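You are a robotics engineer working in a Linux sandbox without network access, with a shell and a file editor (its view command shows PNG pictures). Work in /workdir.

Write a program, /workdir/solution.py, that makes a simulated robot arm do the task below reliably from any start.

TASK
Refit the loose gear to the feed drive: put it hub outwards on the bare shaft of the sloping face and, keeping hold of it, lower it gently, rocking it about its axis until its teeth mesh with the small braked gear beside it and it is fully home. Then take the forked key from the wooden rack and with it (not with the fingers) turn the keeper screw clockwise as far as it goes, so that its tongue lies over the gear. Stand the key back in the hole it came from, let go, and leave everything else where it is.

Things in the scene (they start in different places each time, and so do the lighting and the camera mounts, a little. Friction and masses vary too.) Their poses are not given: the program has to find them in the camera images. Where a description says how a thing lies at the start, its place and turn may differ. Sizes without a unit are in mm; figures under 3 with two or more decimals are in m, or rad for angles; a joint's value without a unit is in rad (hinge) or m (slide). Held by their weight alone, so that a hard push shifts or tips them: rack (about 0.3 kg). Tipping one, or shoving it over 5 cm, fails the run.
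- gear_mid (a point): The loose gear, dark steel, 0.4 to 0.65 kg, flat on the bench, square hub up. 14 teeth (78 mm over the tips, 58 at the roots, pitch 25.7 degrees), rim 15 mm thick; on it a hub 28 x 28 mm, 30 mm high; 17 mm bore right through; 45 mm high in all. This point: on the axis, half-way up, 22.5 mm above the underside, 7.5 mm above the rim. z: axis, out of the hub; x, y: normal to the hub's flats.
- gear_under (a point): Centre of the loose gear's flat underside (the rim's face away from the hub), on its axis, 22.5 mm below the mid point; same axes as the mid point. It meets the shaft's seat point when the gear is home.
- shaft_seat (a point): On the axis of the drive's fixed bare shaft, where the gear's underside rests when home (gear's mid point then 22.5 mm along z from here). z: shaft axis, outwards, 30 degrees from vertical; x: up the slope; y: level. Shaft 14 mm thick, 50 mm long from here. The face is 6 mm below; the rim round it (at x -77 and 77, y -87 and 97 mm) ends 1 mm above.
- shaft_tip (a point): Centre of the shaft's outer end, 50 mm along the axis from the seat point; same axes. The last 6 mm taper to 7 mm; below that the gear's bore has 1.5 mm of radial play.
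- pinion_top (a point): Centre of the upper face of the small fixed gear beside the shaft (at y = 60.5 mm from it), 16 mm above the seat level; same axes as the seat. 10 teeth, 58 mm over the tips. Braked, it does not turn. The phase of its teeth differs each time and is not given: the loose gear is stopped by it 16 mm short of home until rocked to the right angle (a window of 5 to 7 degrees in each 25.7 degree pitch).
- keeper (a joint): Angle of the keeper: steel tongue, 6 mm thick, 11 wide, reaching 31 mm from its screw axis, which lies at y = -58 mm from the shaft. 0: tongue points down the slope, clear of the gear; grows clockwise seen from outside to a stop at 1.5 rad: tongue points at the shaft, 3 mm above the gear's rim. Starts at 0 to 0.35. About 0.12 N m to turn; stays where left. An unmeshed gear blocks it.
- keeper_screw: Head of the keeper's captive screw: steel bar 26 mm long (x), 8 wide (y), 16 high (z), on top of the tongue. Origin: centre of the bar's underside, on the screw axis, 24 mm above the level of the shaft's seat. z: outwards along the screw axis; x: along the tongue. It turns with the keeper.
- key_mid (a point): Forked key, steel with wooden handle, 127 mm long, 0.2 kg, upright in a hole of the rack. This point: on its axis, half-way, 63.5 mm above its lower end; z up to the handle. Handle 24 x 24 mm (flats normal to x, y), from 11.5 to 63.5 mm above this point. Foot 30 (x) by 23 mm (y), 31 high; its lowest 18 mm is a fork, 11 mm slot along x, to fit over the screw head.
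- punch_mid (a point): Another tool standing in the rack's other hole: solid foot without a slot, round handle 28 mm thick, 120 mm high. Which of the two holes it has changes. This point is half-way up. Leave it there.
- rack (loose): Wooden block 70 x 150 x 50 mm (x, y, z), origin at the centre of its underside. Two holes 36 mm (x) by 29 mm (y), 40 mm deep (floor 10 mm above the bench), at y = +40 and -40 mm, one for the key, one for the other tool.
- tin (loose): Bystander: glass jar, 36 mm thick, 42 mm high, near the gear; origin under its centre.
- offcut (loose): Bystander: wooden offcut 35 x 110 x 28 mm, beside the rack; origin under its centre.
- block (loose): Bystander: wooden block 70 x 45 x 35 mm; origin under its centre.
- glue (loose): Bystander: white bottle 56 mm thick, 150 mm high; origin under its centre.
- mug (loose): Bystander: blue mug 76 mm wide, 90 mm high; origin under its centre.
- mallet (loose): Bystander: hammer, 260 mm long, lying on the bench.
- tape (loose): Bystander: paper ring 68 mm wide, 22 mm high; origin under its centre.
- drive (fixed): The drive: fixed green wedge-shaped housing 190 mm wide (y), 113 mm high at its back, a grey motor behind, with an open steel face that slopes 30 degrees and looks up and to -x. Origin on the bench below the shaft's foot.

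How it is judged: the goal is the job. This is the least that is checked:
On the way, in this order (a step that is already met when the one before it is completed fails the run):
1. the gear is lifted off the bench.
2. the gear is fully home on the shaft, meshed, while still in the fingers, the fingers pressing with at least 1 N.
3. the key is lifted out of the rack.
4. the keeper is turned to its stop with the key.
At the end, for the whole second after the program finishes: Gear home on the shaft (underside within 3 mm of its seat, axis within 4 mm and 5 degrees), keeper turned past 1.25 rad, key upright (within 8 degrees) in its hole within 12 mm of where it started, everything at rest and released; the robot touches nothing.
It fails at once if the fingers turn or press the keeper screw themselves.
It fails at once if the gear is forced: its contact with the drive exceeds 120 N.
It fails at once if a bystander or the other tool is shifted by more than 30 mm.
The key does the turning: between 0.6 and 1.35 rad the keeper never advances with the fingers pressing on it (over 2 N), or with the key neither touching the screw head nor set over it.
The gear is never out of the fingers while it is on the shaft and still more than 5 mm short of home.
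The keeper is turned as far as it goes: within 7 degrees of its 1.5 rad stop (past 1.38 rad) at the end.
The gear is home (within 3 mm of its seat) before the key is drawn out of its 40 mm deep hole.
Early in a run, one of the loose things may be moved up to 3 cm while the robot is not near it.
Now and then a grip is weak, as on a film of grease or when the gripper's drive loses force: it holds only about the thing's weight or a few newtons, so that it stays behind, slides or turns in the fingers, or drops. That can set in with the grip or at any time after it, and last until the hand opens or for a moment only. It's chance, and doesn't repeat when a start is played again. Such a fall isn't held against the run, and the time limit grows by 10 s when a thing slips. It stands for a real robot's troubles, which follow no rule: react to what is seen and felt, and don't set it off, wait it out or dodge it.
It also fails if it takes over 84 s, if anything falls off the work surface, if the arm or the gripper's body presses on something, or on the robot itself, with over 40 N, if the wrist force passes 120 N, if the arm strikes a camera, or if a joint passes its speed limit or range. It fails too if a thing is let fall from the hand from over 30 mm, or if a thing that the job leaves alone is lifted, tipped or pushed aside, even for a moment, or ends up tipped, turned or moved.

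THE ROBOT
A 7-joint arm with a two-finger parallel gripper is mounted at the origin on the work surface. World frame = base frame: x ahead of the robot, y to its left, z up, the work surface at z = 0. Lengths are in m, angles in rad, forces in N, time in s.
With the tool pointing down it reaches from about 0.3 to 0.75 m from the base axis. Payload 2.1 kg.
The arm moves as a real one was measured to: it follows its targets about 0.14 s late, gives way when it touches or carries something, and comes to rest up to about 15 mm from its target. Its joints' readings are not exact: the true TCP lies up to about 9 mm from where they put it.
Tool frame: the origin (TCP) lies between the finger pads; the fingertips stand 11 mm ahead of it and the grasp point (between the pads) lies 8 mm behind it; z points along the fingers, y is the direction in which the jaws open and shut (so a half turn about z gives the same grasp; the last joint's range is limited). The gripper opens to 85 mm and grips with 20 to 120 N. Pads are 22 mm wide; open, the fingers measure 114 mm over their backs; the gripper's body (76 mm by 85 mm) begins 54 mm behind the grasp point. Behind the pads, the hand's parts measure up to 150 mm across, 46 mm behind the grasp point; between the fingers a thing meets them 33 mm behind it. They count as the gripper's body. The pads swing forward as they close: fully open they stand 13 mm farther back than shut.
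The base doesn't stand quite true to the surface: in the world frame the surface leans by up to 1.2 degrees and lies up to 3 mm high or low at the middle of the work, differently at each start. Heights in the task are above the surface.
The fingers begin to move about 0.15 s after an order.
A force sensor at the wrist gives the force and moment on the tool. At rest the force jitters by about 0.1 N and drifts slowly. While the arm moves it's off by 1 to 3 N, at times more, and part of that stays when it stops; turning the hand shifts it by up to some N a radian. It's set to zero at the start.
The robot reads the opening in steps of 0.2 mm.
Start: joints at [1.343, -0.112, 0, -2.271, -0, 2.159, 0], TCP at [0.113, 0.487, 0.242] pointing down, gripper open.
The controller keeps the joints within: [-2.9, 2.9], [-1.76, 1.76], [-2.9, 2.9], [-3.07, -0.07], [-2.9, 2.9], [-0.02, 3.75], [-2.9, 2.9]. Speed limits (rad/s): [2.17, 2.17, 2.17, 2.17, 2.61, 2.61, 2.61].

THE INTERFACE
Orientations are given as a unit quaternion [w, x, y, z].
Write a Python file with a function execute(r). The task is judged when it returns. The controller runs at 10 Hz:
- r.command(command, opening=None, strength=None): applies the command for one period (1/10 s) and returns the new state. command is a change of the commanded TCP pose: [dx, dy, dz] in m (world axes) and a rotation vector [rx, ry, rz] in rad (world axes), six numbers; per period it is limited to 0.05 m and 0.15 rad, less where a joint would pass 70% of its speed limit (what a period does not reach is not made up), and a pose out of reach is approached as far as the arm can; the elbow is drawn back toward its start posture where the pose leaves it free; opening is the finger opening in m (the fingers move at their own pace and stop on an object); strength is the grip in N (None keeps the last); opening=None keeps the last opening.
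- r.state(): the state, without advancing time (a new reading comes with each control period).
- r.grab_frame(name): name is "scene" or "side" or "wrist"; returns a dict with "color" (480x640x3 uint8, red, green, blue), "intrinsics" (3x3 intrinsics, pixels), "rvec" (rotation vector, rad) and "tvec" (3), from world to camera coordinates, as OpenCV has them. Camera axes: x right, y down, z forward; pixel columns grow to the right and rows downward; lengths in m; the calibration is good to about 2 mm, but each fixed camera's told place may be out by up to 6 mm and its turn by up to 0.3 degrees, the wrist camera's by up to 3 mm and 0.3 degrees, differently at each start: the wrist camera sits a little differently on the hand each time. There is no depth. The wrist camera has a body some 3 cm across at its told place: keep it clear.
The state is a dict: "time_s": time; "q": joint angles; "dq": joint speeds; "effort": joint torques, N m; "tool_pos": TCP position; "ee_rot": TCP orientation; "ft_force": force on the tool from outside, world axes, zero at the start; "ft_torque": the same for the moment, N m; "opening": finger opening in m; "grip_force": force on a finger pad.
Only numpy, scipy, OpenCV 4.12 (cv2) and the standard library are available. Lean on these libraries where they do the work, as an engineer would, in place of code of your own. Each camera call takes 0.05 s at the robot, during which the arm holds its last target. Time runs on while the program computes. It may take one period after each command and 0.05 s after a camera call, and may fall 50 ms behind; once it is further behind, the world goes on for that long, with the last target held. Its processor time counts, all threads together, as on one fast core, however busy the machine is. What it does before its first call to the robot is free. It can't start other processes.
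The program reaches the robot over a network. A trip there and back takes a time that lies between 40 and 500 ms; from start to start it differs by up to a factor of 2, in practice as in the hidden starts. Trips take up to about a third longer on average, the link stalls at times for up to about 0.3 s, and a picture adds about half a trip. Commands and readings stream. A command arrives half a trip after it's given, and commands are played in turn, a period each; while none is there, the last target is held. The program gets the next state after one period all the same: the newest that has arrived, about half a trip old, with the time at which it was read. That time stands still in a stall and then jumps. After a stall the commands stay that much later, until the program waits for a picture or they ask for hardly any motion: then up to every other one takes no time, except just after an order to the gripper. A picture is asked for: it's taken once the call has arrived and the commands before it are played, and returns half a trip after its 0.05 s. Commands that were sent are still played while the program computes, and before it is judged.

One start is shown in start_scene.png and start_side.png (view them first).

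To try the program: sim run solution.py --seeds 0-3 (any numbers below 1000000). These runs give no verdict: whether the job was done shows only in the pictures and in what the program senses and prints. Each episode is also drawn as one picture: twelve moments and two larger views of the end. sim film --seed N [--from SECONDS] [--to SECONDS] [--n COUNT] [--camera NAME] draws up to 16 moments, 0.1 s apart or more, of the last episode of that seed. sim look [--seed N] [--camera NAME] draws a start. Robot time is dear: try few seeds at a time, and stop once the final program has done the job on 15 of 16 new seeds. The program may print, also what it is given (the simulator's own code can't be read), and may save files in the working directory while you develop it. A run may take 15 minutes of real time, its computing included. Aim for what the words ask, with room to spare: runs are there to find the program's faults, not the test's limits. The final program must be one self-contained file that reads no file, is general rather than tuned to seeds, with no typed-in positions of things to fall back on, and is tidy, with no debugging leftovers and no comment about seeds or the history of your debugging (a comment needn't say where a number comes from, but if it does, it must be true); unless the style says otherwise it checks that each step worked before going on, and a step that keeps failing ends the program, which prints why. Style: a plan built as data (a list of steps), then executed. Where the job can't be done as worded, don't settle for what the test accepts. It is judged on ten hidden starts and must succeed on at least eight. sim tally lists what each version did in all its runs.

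View /workdir/start_scene.png

View /workdir/start_side.png

```bash
cd /workdir; ls -la; sim --help; nproc; python3 -V; python3 -c "import scipy,numpy;print(scipy.__version__,numpy.__version__)"
```

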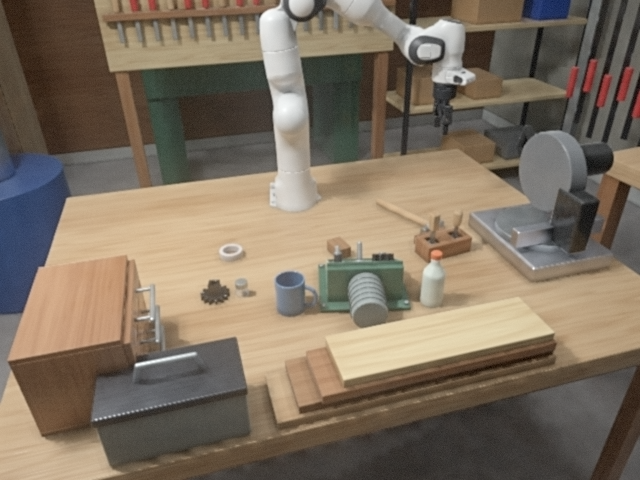

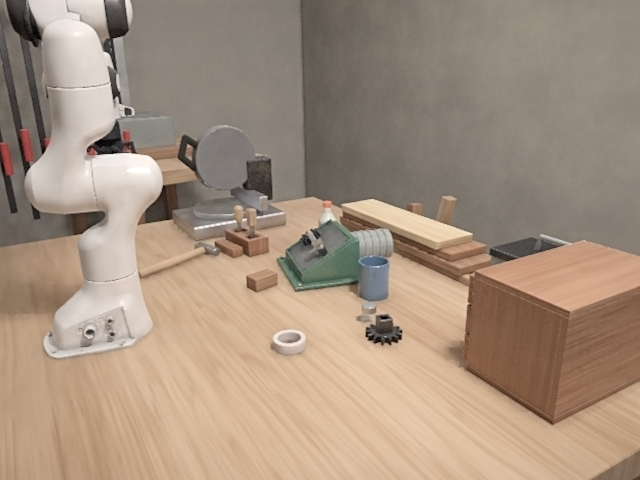

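```text
total 800
drwxr-xr-x  3 agent agent   4096 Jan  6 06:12 .
drwxr-xr-x 23 root  root    4096 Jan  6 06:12 ..
drwxr-xr-x  2 agent agent   4096 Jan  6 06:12 pics
-rw-r--r--  1 agent agent 424334 Jan  1  1970 start_scene.png
-rw-r--r--  1 agent agent 379438 Jan  1  1970 start_side.png
usage: sim [-h] {run,look,film,tally} ...

positional arguments:
  {run,look,film,tally}

options:
  -h, --help            show this help message and exit
4
Python 3.13.15
1.16.1 2.3.5
```

```bash
cd /workdir; for c in run look film tally; do sim $c --help; done; sim tally; sim look --seed 1; sim look --seed 1 --camera wrist; ls pics
```

```text
usage: sim run [-h] [--seeds SEEDS] [--film] program

positional arguments:
  program

options:
  -h, --help     show this help message and exit
  --seeds SEEDS
  --film
usage: sim look [-h] [--seed SEED] [--camera CAMERA]

options:
  -h, --help       show this help message and exit
  --seed SEED
  --camera CAMERA
usage: sim film [-h] [--seed SEED] [--from START] [--to STOP] [--n N]
                [--camera CAMERA]

options:
  -h, --help       show this help message and exit
  --seed SEED
  --from START
  --to STOP
  --n N
  --camera CAMERA
usage: sim tally [-h] [program]

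positional arguments:
  program

options:
  -h, --help  show this help message and exit
no runs yet
picture: /workdir/pics/look_1.png
picture: /workdir/pics/look_2.png
look_1.png
look_2.png
```

View /workdir/pics/look_1.png

View /workdir/pics/look_2.png

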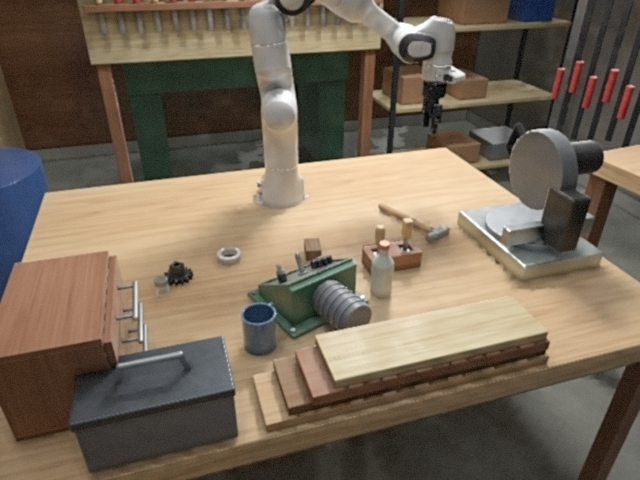

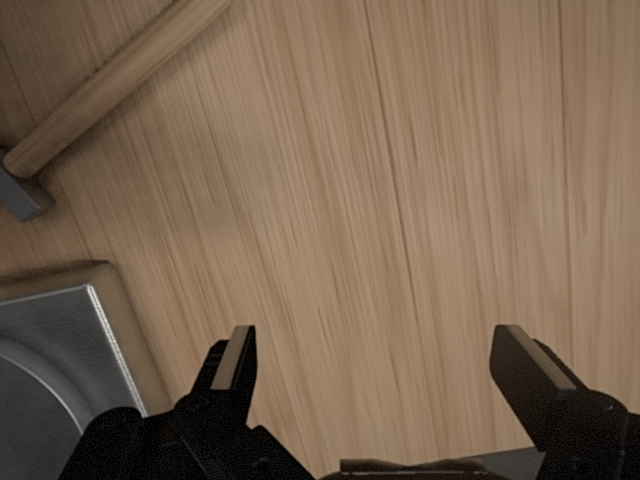

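```bash
cd /workdir; for s in 2 3 4 5 6 7 8 9 10; do sim look --seed $s; done; python3 -c "
import cv2,numpy as np
im=[cv2.imread(f'pics/look_{i}.png') for i in range(3,12)]
cv2.imwrite('m.png',np.vstack([np.hstack([x[120:420] for x in im[i:i+3]]) for i in (0,3,6)]))"
```

View /workdir/m.png

```text
picture: /workdir/pics/look_3.png
picture: /workdir/pics/look_4.png
picture: /workdir/pics/look_5.png
picture: /workdir/pics/look_6.png
picture: /workdir/pics/look_7.png
picture: /workdir/pics/look_8.png
picture: /workdir/pics/look_9.png
picture: /workdir/pics/look_10.png
picture: /workdir/pics/look_11.png
```

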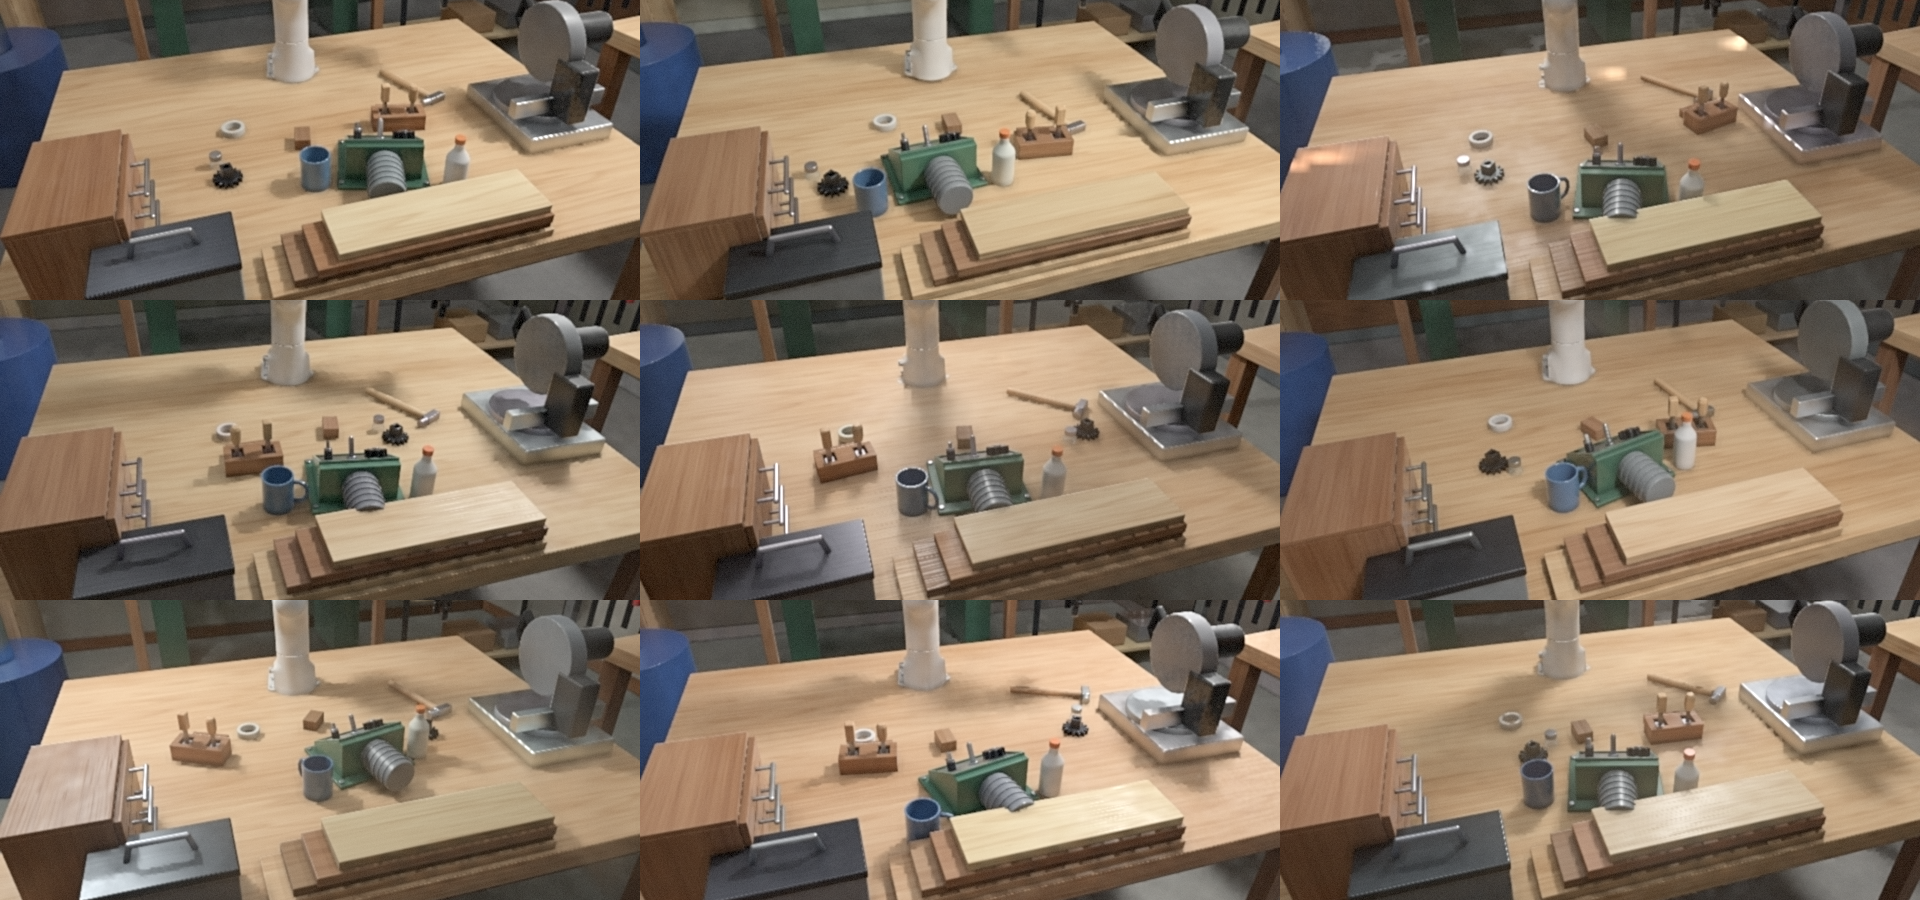

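```bash
cd /workdir; mkdir -p data; cat > ex1.py <<'E'
import numpy as np, pickle, time, os
from scipy.spatial.transform import Rotation as Ro
def quat(q): return Ro.from_quat([q[1],q[2],q[3],q[0]]).as_matrix()
def execute(r):
    s=r.state(); print(s)
    fr=[]; log=[]
    for n in ('scene','side','wrist'):
        f=r.grab_frame(n); fr.append((n,f,r.state())); print(r.state()['time_s'],f.keys())
        R=Ro.from_rotvec(np.ravel(f['rvec'])).as_matrix(); c=-R.T@np.ravel(f['tvec'])
        print(n,f['intrinsics'],c,R.T)
    Rt=quat(s['ee_rot']); print('Rt',Rt,'cam in tool',Rt.T@(c-s['tool_pos']),Rt.T@R.T)
    P=np.array(s['tool_pos']); Q=Rt.copy()
    def go(p,R1,n,w=8):
        nonlocal P,Q
        p0=P.copy();Q0=Q.copy(); rv=Ro.from_matrix(R1@Q0.T).as_rotvec()
        for i in range(1,n+w+1):
            u=min(1,i/n); u=u*u*(3-2*u)
            pn=p0+(np.array(p)-p0)*u; Qn=Ro.from_rotvec(rv*u).as_matrix()@Q0
            st=r.command(np.r_[pn-P,Ro.from_matrix(Qn@Q.T).as_rotvec()]); P=pn;Q=Qn
            log.append((P.copy(),Q.copy(),st))
        print(np.round(st['time_s'],2),np.round(P,3),np.round((st['tool_pos']-P)*1e3,1),np.round(np.degrees(Ro.from_matrix(quat(st['ee_rot'])@Q.T).as_rotvec()),2),np.round(st['q'],2),np.round(st['ft_force'],1))
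        f=r.grab_frame('wrist'); fr.append(('wrist',f,r.state()))
    Rz=lambda a:Ro.from_rotvec([0,0,a]).as_matrix()
    go([.42,.27,.28],Rz(-.6)@Rt,15)
    go([.5,.0,.28],Rz(-1.34)@Rt,15)
    go([.45,-.25,.28],Rz(-1.34)@Rt,15)
    pickle.dump((fr,log),open(f'data/ex1_{int(time.time()*10)%100000}.pkl','wb'))
E
sim run ex1.py --seeds 1; ls data
```

```text
seed 1: ran (9.12 s)
  peaks (forces smoothed over 0.04 s; joint_speed as a share of its limit): {'wrist_N': 1.49, 'joint_speed': 0.21}
  printed:
    {'time_s': 0.0, 'q': array([ 1.34300063e+00, -1.11882479e-01,  6.75258623e-07, -2.27172991e+00,
            7.90606814e-07,  2.15909672e+00, -1.31977037e-06]), 'dq': array([-2.23669289e-03, -9.31839845e-05,  2.81939829e-03,  2.09572925e-03,
            1.38587383e-03,  2.24311150e-03,  1.36949355e-03]), 'effort': array([-4.89672538e-01, -2.59192124e+01, -5.41693172e-01,  2.26409252e+01,
            6.27854864e-01,  2.52379305e+00, -7.96664256e-03]), 'tool_pos': array([0.11282893, 0.48671251, 0.24202571]), 'ee_rot': array([ 2.33303745e-04,  7.82888572e-01,  6.22161830e-01, -2.94042978e-04]), 'ft_force': array([0., 0., 0.]), 'ft_torque': array([ 0.00487578, -0.01115555,  0.00330048]), 'grip_force': 0.0, 'opening': 0.085511}
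    0.1167 dict_keys(['color', 'intrinsics', 'rvec', 'tvec'])
    scene [[512.22778104   0.         319.63581418]
     [  0.         512.22778104 243.68573668]
     [  0.           0.           1.        ]] [ 1.58989993 -0.35669592  0.77365372] [[ 0.29529829  0.48341316 -0.82408169]
     [ 0.95540163 -0.14708733  0.25607232]
     [ 0.00257675 -0.86294671 -0.50528836]]
    0.2667 dict_keys(['color', 'intrinsics', 'rvec', 'tvec'])
    side [[528.75497069   0.         306.01072628]
     [  0.         528.75497069 244.83954888]
     [  0.           0.           1.        ]] [-0.13043846 -1.1031591   0.57218629] [[ 0.86357156 -0.21283088  0.4571074 ]
     [-0.5026799  -0.29244528  0.81350395]
     [-0.03945986 -0.93229758 -0.35953324]]
    0.4333 dict_keys(['color', 'intrinsics', 'rvec', 'tvec'])
    wrist [[407.57787147   0.         319.82226595]
     [  0.         407.57787147 242.10335031]
     [  0.           0.           1.        ]] [0.11453173 0.40143049 0.37414165] [[-9.74453106e-01  2.12919674e-01  7.14587788e-02]
     [ 2.24591003e-01  9.24042601e-01  3.09360880e-01]
     [-1.61938171e-04  3.17506669e-01 -9.48256025e-01]]
    Rt [[ 2.25829142e-01  9.74166910e-01 -1.70100405e-04]
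     [ 9.74166636e-01 -2.25829206e-01 -7.31186307e-04]
     [-7.50711145e-04 -5.82963131e-07 -9.99999718e-01]] cam in tool [-0.08279353  0.02091791 -0.13205384] [[-1.27072624e-03  9.48016583e-01  3.18218389e-01]
     [-9.99999179e-01 -1.25669138e-03 -2.49391395e-04]
     [ 1.63475128e-04 -3.18218444e-01  9.48017402e-01]]
    2.72 [0.42 0.27 0.28] [-2.6 -1.2 -3. ] [ 0.45 -0.55 -0.41] [ 0.84 -0.17 -0.26 -2.24 -0.05  2.08 -0.13] [-0.4  0.1 -0.2]
    5.18 [0.5  0.   0.28] [-4.3  0.4 -2.9] [ 0.21 -0.26  0.98] [ 0.3  -0.17 -0.29 -2.23 -0.05  2.07  0.02] [-0.5  0.4  0.7]
    7.62 [ 0.45 -0.25  0.28] [-2.4  2.6 -2.7] [-0.49 -0.27 -0.43] [-0.18 -0.12 -0.31 -2.19 -0.05  2.07 -0.46] [-0.9  0.2 -0. ]
seed 1 drawn, picture: /workdir/pics/film_1_1.png
1 run
ex1_61275.pkl
```

```bash
cd /workdir; python3 -c "
import pickle,cv2,numpy as np,glob
fr,log=pickle.load(open(glob.glob('data/ex1*')[0],'rb'))
im=[f['color'][...,::-1] for n,f,s in fr]
cv2.imwrite('m.png',np.vstack([np.hstack([im[1],im[3]]),np.hstack(im[4:6])]))
for P,Q,s in log[:46]: print(round(s['time_s'],3),np.round(P*1e3,1),np.round(s['tool_pos']*1e3,1),np.round(s['ft_force'],1),np.round(s['ft_torque'],2))
"
```

View /workdir/m.png

```text
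0.533 [116.7 484.  242.5] [112.8 486.7 242. ] [-0.1  0.1 -0. ] [0.01 0.01 0.01]
0.633 [127.8 476.2 243.9] [113.1 486.6 242. ] [-0.5  0.3 -0.1] [0.02 0.04 0.  ]
0.733 [144.8 464.2 246. ] [116.4 485.4 241.5] [-1.7  0.8 -1. ] [0.06 0.13 0.02]
0.808 [166.7 448.7 248.7] [123.1 482.8 240.6] [-1.3  0.7  0.2] [0.08 0.15 0.03]
0.925 [192.5 430.5 251.9] [142.1 474.3 239.5] [-1.9  1.2 -1.3] [0.1  0.1  0.01]
1.025 [221.  410.4 255.4] [165.3 461.9 240.5] [-1.3  0.8 -0.2] [0.09 0.07 0.02]
1.133 [251.1 389.2 259.1] [195.8 442.9 243.8] [-1.1  0.9 -0.8] [ 0.03 -0.05  0.01]
1.233 [281.8 367.5 262.9] [225.3 422.4 248.3] [-0.5  1.2 -0.1] [0.04 0.01 0.01]
1.333 [311.9 346.3 266.6] [255.2 400.2 253.3] [1.  0.3 1. ] [ 0.01 -0.01  0.01]
1.433 [340.4 326.2 270.2] [285.3 377.2 257.8] [ 2.6  2.  -1.3] [ 0.02 -0.02  0.02]
1.525 [366.1 308.  273.3] [311.5 355.5 260.3] [0.3 0.2 0.6] [-0.03 -0.02  0.01]
1.633 [388.1 292.5 276.1] [340.  330.7 262.9] [-0.5  1.  -1.5] [-0.05 -0.04 -0.01]
1.725 [405.1 280.5 278.2] [361.  311.7 266.8] [-0.8 -0.4 -0.4] [-0.08 -0.03  0.01]
1.833 [416.1 272.8 279.5] [382.1 292.7 272.6] [ 0.3 -0.   2. ] [-0.11 -0.03 -0.  ]
1.925 [420. 270. 280.] [396.8 280.4 276.6] [ 1.3 -0.6  0.8] [-0.14 -0.06 -0.02]
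2.017 [420. 270. 280.] [407.6 272.2 278.8] [ 0.2 -0.7 -0.1] [-0.14 -0.05 -0.01]
2.108 [420. 270. 280.] [414.2 268.2 279.1] [ 0.2 -0.3 -0. ] [-0.11 -0.05 -0.01]
2.225 [420. 270. 280.] [417.3 267.4 277.9] [ 0.7  0.2 -0.2] [-0.07  0.   -0.  ]
2.325 [420. 270. 280.] [417.5 268.5 276.9] [-0.3  0.3 -0.1] [-0.    0.04  0.  ]
2.433 [420. 270. 280.] [417.  269.5 276.5] [-0.5  0.3 -0.2] [-0.    0.05  0.01]
2.533 [420. 270. 280.] [416.9 269.6 276.6] [-0.5  0.6 -0.1] [-0.01  0.06  0.01]
2.633 [420. 270. 280.] [417.1 269.2 276.9] [-0.3  0.4 -0. ] [-0.02  0.06  0.01]
2.725 [420. 270. 280.] [417.4 268.8 277. ] [-0.4  0.1 -0.2] [-0.01  0.05  0.01]
2.983 [421.  266.6 280. ] [417.7 268.1 277.4] [-0.7  0.4 -0.2] [0.   0.07 0.01]
3.083 [423.9 256.9 280. ] [418.  267.5 277.4] [-0.7  0.5 -0.2] [0.02 0.07 0.02]
3.175 [428.3 241.9 280. ] [419.3 265.  277.4] [-0.5  0.6  0. ] [0.08 0.1  0.01]
3.283 [434.  222.6 280. ] [423.5 257.2 277.2] [-0.3  1.4 -0.5] [0.11 0.1  0.02]
3.383 [440.7 200.  280. ] [430.  244.6 277. ] [-0.8 -0.3 -0.3] [0.07 0.09 0.01]
3.492 [448.2 175.  280. ] [439.2 225.8 276.5] [-0.6  0.3 -1.2] [0.09 0.07 0.02]
3.583 [456.  148.5 280. ] [447.8 206.  275.4] [-0.8  0.4 -1.6] [0.07 0.05 0.02]
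3.692 [464.  121.5 280. ] [457.9 179.1 274.1] [-1.2  0.1 -1.4] [ 0.05  0.03 -0.  ]
3.775 [471.8  95.  280. ] [465.  156.8 273.6] [ 0.3  1.1 -0.4] [0.02 0.04 0.01]
3.883 [479.3  70.  280. ] [473.5 127.  273.7] [-0.8 -0.1 -0.4] [ 0.01  0.02 -0.  ]
3.992 [486.   47.4 280. ] [480.4  97.5 273.6] [-1.7  0.3 -0.3] [-0.03  0.01  0.  ]
4.083 [491.7  28.1 280. ] [484.6  73.9 273.3] [-0.3 -0.2 -0.4] [-0.03  0.03 -0.  ]
4.183 [496.1  13.1 280. ] [487.7  50.7 273.1] [-0.7 -0.7 -0.1] [-0.07  0.04 -0.  ]
4.283 [499.    3.4 280. ] [490.2  31.1 274. ] [-0.3  0.1 -0.5] [-0.08  0.06 -0.  ]
4.392 [500.   0. 280.] [492.5  14.9 275.8] [-0.6 -0.7  1.2] [-0.09  0.06 -0.02]
4.483 [500.   0. 280.] [494.    5.7 277.2] [-0.5 -0.4  0.4] [-0.09  0.08  0.  ]
4.583 [500.   0. 280.] [4.950e+02 4.000e-01 2.779e+02] [-0.3 -0.7  0.5] [-0.09  0.08 -0.02]
4.683 [500.   0. 280.] [495.4  -0.7 277.8] [-0.6 -0.2  0. ] [-0.04  0.08  0.01]
4.792 [500.   0. 280.] [4.955e+02 3.000e-01 2.775e+02] [-0.7  0.4  0.3] [ 0.    0.08 -0.  ]
4.875 [500.   0. 280.] [495.6   1.1 277.2] [-0.3  0.4  0.4] [0.03 0.08 0.01]
4.992 [500.   0. 280.] [495.7   1.3 277. ] [-0.7 -0.   0.3] [0.04 0.07 0.01]
5.092 [500.   0. 280.] [495.7   0.9 277. ] [-0.7  0.2  0.3] [ 0.03  0.08 -0.  ]
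5.183 [500.   0. 280.] [4.957e+02 4.000e-01 2.771e+02] [-0.5  0.4  0.7] [0.03 0.07 0.01]
```

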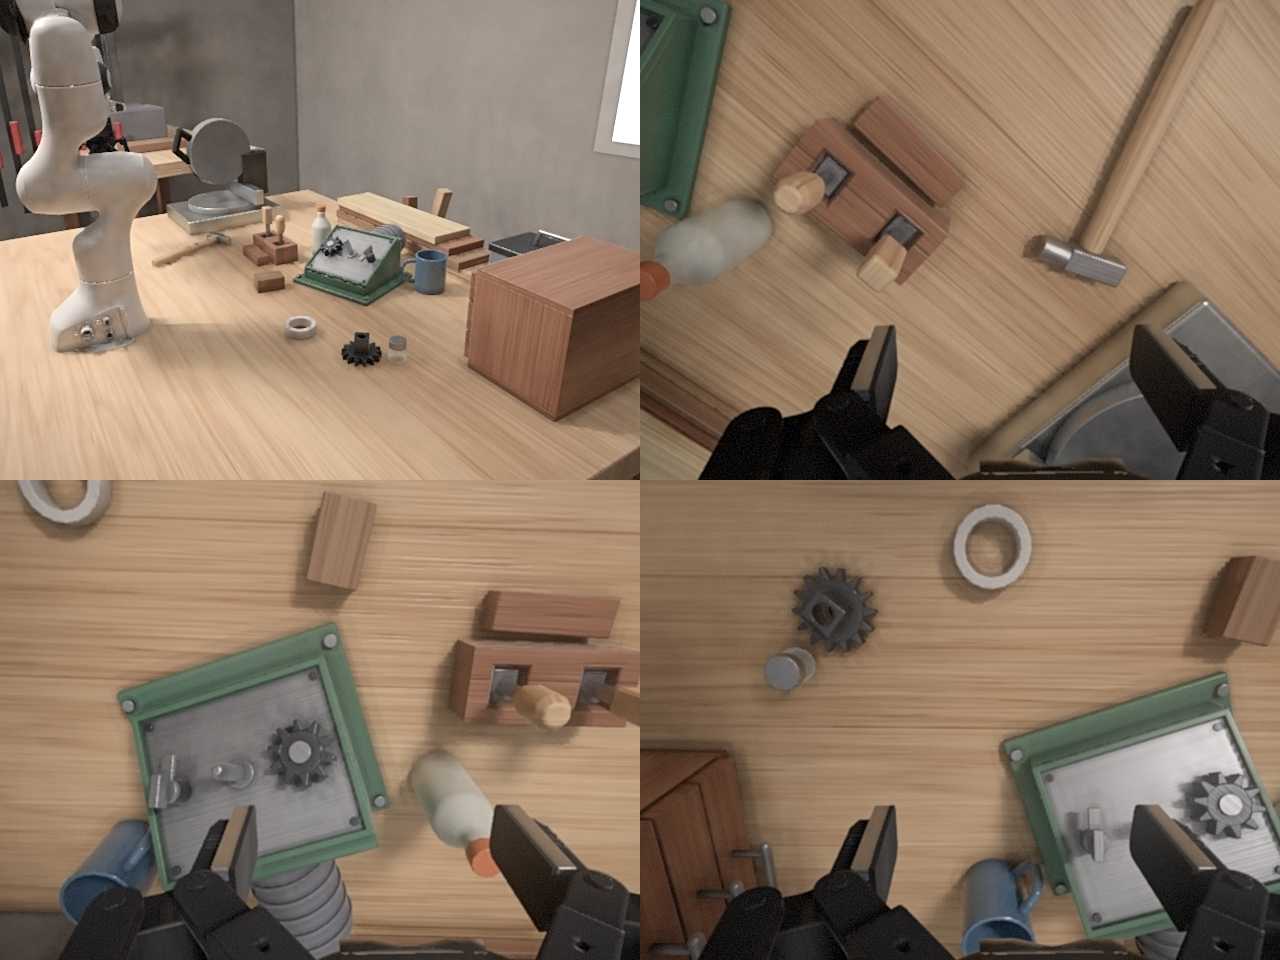

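```bash
cd /workdir; cat > exlib.py <<'E'
import numpy as np, pickle, time, os
from scipy.spatial.transform import Rotation as Ro
def quat(q): return Ro.from_quat([q[1],q[2],q[3],q[0]]).as_matrix()
Rz=lambda a:Ro.from_rotvec([0,0,a]).as_matrix()
Ry=lambda a:Ro.from_rotvec([0,a,0]).as_matrix()
DOWN=np.diag([1.,-1,-1])
class A:
    def __init__(s,r):
        s.r=r; st=r.state(); s.P=np.array(st['tool_pos']); s.Q=quat(st['ee_rot']); s.fr=[]; s.log=[]
    def step(s,pn,Qn,**k):
        st=s.r.command(np.r_[pn-s.P,Ro.from_matrix(Qn@s.Q.T).as_rotvec()],**k); s.P=np.array(pn);s.Q=Qn
        s.log.append((s.P.copy(),s.Q.copy(),st)); return st
    def go(s,p,R1,n,w=6,**k):
        p0=s.P.copy();Q0=s.Q.copy(); rv=Ro.from_matrix(R1@Q0.T).as_rotvec()
        for i in range(1,n+w+1):
            u=min(1,i/n); u=u*u*(3-2*u)
            st=s.step(p0+(np.array(p)-p0)*u,Ro.from_rotvec(rv*u).as_matrix()@Q0,**k)
        print(np.round(st['time_s'],2),np.round(s.P,3),np.round((st['tool_pos']-s.P)*1e3,1),np.round(np.degrees(Ro.from_matrix(quat(st['ee_rot'])@s.Q.T).as_rotvec()),2),np.round(st['q'],2),np.round(st['ft_force'],1),st['opening'],st['grip_force'])
    def pic(s,n='wrist'):
        f=s.r.grab_frame(n); st=s.r.state(); s.fr.append((n,f,st))
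        if n=='wrist':
            R=Ro.from_rotvec(np.ravel(f['rvec'])).as_matrix(); c=-R.T@np.ravel(f['tvec']); Rt=quat(st['ee_rot'])
            print('  cam',round(st['time_s'],2),np.round(1e3*Rt.T@(c-st['tool_pos']),1),np.round(Ro.from_matrix(Rt.T@R.T).as_rotvec(degrees=True),2),np.round(f['intrinsics'][[0,0,1],[0,2,2]],1))
    def save(s,n):
        import glob
        pickle.dump((s.fr,s.log),open(f"data/{n}_{int(abs(s.fr[0][1]['intrinsics'][0,2]*1000))}.pkl",'wb')); print(int(abs(s.fr[0][1]['intrinsics'][0,2]*1000)))
E
(cat exlib.py; cat <<'E'
def execute(r):
    a=A(r); a.pic(); a.pic('side')
    a.go([.45,.02,.47],DOWN,18,4); a.pic(); a.save('sv')
E
) > ex2.py; sim run ex2.py --seeds 0-11 | grep -v peaks
```

```text
seed 0: ran (3.98 s)
  printed:
      cam 0.12 [ -82.8   20.9 -132.1] [-14.56  14.57 -89.22] [407.6 319.8 242.1]
    2.47 [0.45 0.02 0.47] [-0.8 -1.4 -7.4] [-0.58 -0.71  0.74] [ 0.52 -0.37 -0.38 -1.93 -0.15  1.6   0.16] [ 0.8 -0.4 -0.3] 0.085511 0.0
      cam 2.64 [ -82.3   21.5 -131.6] [-14.51  14.61 -89.34] [407.6 319.8 242.1]
    319822
seed 1: ran (3.97 s)
  printed:
      cam 0.12 [ -82.8   20.9 -132.1] [-14.56  14.57 -89.22] [407.6 319.8 242.1]
    2.48 [0.45 0.02 0.47] [-0.8 -1.2 -7.4] [-0.6  -0.69  0.71] [ 0.52 -0.37 -0.38 -1.93 -0.15  1.6   0.16] [-0.4  0.4 -0.4] 0.085511 0.0
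      cam 2.64 [ -82.2   21.6 -131.5] [-14.5   14.61 -89.35] [407.6 319.8 242.1]
    319822
seed 2: ran (4.07 s)
  printed:
      cam 0.22 [ -82.8   20.9 -132.1] [-14.56  14.57 -89.22] [407.6 319.8 242.1]
    2.57 [0.45 0.02 0.47] [-0.8 -1.2 -7.4] [-0.6  -0.69  0.72] [ 0.52 -0.37 -0.38 -1.93 -0.15  1.6   0.16] [-0.  -0.1 -0.3] 0.085511 0.0
      cam 2.74 [ -82.2   21.6 -131.5] [-14.49  14.61 -89.37] [407.6 319.8 242.1]
    319822
seed 3: ran (3.98 s)
  printed:
      cam 0.12 [ -82.8   20.9 -132.1] [-14.56  14.57 -89.22] [407.6 319.8 242.1]
    2.49 [0.45 0.02 0.47] [-0.8 -1.2 -7.4] [-0.6  -0.69  0.73] [ 0.52 -0.37 -0.38 -1.93 -0.15  1.6   0.16] [-0.  -0.7 -1.1] 0.085511 0.0
      cam 2.65 [ -82.3   21.5 -131.6] [-14.51  14.61 -89.34] [407.6 319.8 242.1]
    319822
seed 4: ran (3.91 s)
  printed:
      cam 0.11 [ -82.8   20.9 -132.1] [-14.56  14.57 -89.22] [407.6 319.8 242.1]
    2.44 [0.45 0.02 0.47] [-0.8 -0.9 -7.4] [-0.63 -0.68  0.71] [ 0.52 -0.37 -0.37 -1.93 -0.15  1.6   0.16] [0.5 0.7 0.2] 0.085511 0.0
      cam 2.58 [ -82.4   21.5 -131.6] [-14.52  14.6  -89.32] [407.6 319.8 242.1]
    319822
seed 5: ran (4.23 s)
  printed:
      cam 0.1 [ -82.8   20.9 -132.1] [-14.56  14.57 -89.21] [407.6 319.8 242.1]
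    2.66 [0.45 0.02 0.47] [-1.  -1.8 -7.3] [-0.54 -0.73  0.79] [ 0.53 -0.37 -0.39 -1.93 -0.15  1.6   0.16] [ 1.1 -0.6 -0.2] 0.085511 0.0
      cam 2.9 [ -82.2   21.4 -131.4] [-14.5   14.59 -89.37] [407.6 319.8 242.1]
    319822
seed 6: ran (4.28 s)
  printed:
      cam 0.14 [ -82.8   20.9 -132.1] [-14.56  14.57 -89.22] [407.6 319.8 242.1]
    2.56 [0.45 0.02 0.47] [-4.7 -1.8 -6.8] [-0.08 -1.06  1.32] [ 0.55 -0.4  -0.4  -1.95 -0.15  1.6   0.16] [ 1.  -1.4  0.7] 0.085511 0.0
      cam 2.92 [ -82.1   21.6 -131.4] [-14.49  14.62 -89.38] [407.6 319.8 242.1]
    319822
seed 7: ran (3.95 s)
  printed:
      cam 0.09 [ -82.8   20.9 -132.1] [-14.56  14.57 -89.21] [407.6 319.8 242.1]
    2.43 [0.45 0.02 0.47] [-1.2 -1.3 -7.1] [-0.54 -0.76  0.23] [ 0.53 -0.37 -0.38 -1.94 -0.15  1.6   0.17] [-0.2  0.  -0. ] 0.085511 0.0
      cam 2.63 [ -82.3   21.5 -131.6] [-14.51  14.61 -89.34] [407.6 319.8 242.1]
    319822
seed 8: ran (4.27 s)
  printed:
      cam 0.13 [ -82.8   20.9 -132.1] [-14.56  14.57 -89.22] [407.6 319.8 242.1]
    2.5 [0.45 0.02 0.47] [-0.5 -1.7 -7.6] [-0.67 -0.67  0.9 ] [ 0.53 -0.37 -0.39 -1.93 -0.15  1.6   0.16] [ 0.3  1.3 -0.2] 0.085511 0.0
      cam 2.93 [ -81.9   21.1 -131.1] [-14.44  14.58 -89.56] [407.6 319.8 242.1]
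    319822
seed 9: ran (3.99 s)
  printed:
      cam 0.12 [ -82.8   20.9 -132. ] [-14.56  14.57 -89.21] [407.6 319.8 242.1]
    2.47 [0.45 0.02 0.47] [-0.9 -1.5 -7.4] [-0.56 -0.72  0.76] [ 0.53 -0.37 -0.38 -1.93 -0.15  1.6   0.16] [-0.4  0.1 -0.6] 0.085511 0.0
      cam 2.66 [ -82.2   21.5 -131.5] [-14.5   14.61 -89.35] [407.6 319.8 242.1]
    319822
seed 10: ran (4.11 s)
  printed:
      cam 0.12 [ -82.8   20.9 -132. ] [-14.56  14.57 -89.22] [407.6 319.8 242.1]
    2.48 [0.45 0.02 0.47] [-2.4 -2.4 -7. ] [-0.3  -0.9   1.01] [ 0.54 -0.38 -0.39 -1.94 -0.15  1.6   0.16] [ 1.  -0.3  0.4] 0.085511 0.0
      cam 2.77 [ -82.2   21.6 -131.5] [-14.49  14.61 -89.37] [407.6 319.8 242.1]
    319822
seed 11: ran (4.0 s)
  printed:
      cam 0.11 [ -82.8   20.9 -132. ] [-14.56  14.57 -89.22] [407.6 319.8 242.1]
    2.43 [0.45 0.02 0.47] [-1.5 -2.2 -7.1] [-0.43 -0.81  0.85] [ 0.53 -0.38 -0.39 -1.94 -0.15  1.6   0.16] [ 0.5 -0.3  0.6] 0.085511 0.0
      cam 2.67 [ -82.3   21.5 -131.6] [-14.51  14.61 -89.34] [407.6 319.8 242.1]
    319822
seed 0 drawn, picture: /workdir/pics/film_13_0.png
seed 1 drawn, picture: /workdir/pics/film_13_1.png
seed 2 drawn, picture: /workdir/pics/film_13_2.png
seed 3 drawn, picture: /workdir/pics/film_13_3.png
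seed 4 drawn, picture: /workdir/pics/film_13_4.png
seed 5 drawn, picture: /workdir/pics/film_13_5.png
seed 6 drawn, picture: /workdir/pics/film_13_6.png
seed 7 drawn, picture: /workdir/pics/film_13_7.png
seed 8 drawn, picture: /workdir/pics/film_13_8.png
seed 9 drawn, picture: /workdir/pics/film_13_9.png
seed 10 drawn, picture: /workdir/pics/film_13_10.png
seed 11 drawn, picture: /workdir/pics/film_13_11.png
12 run
```

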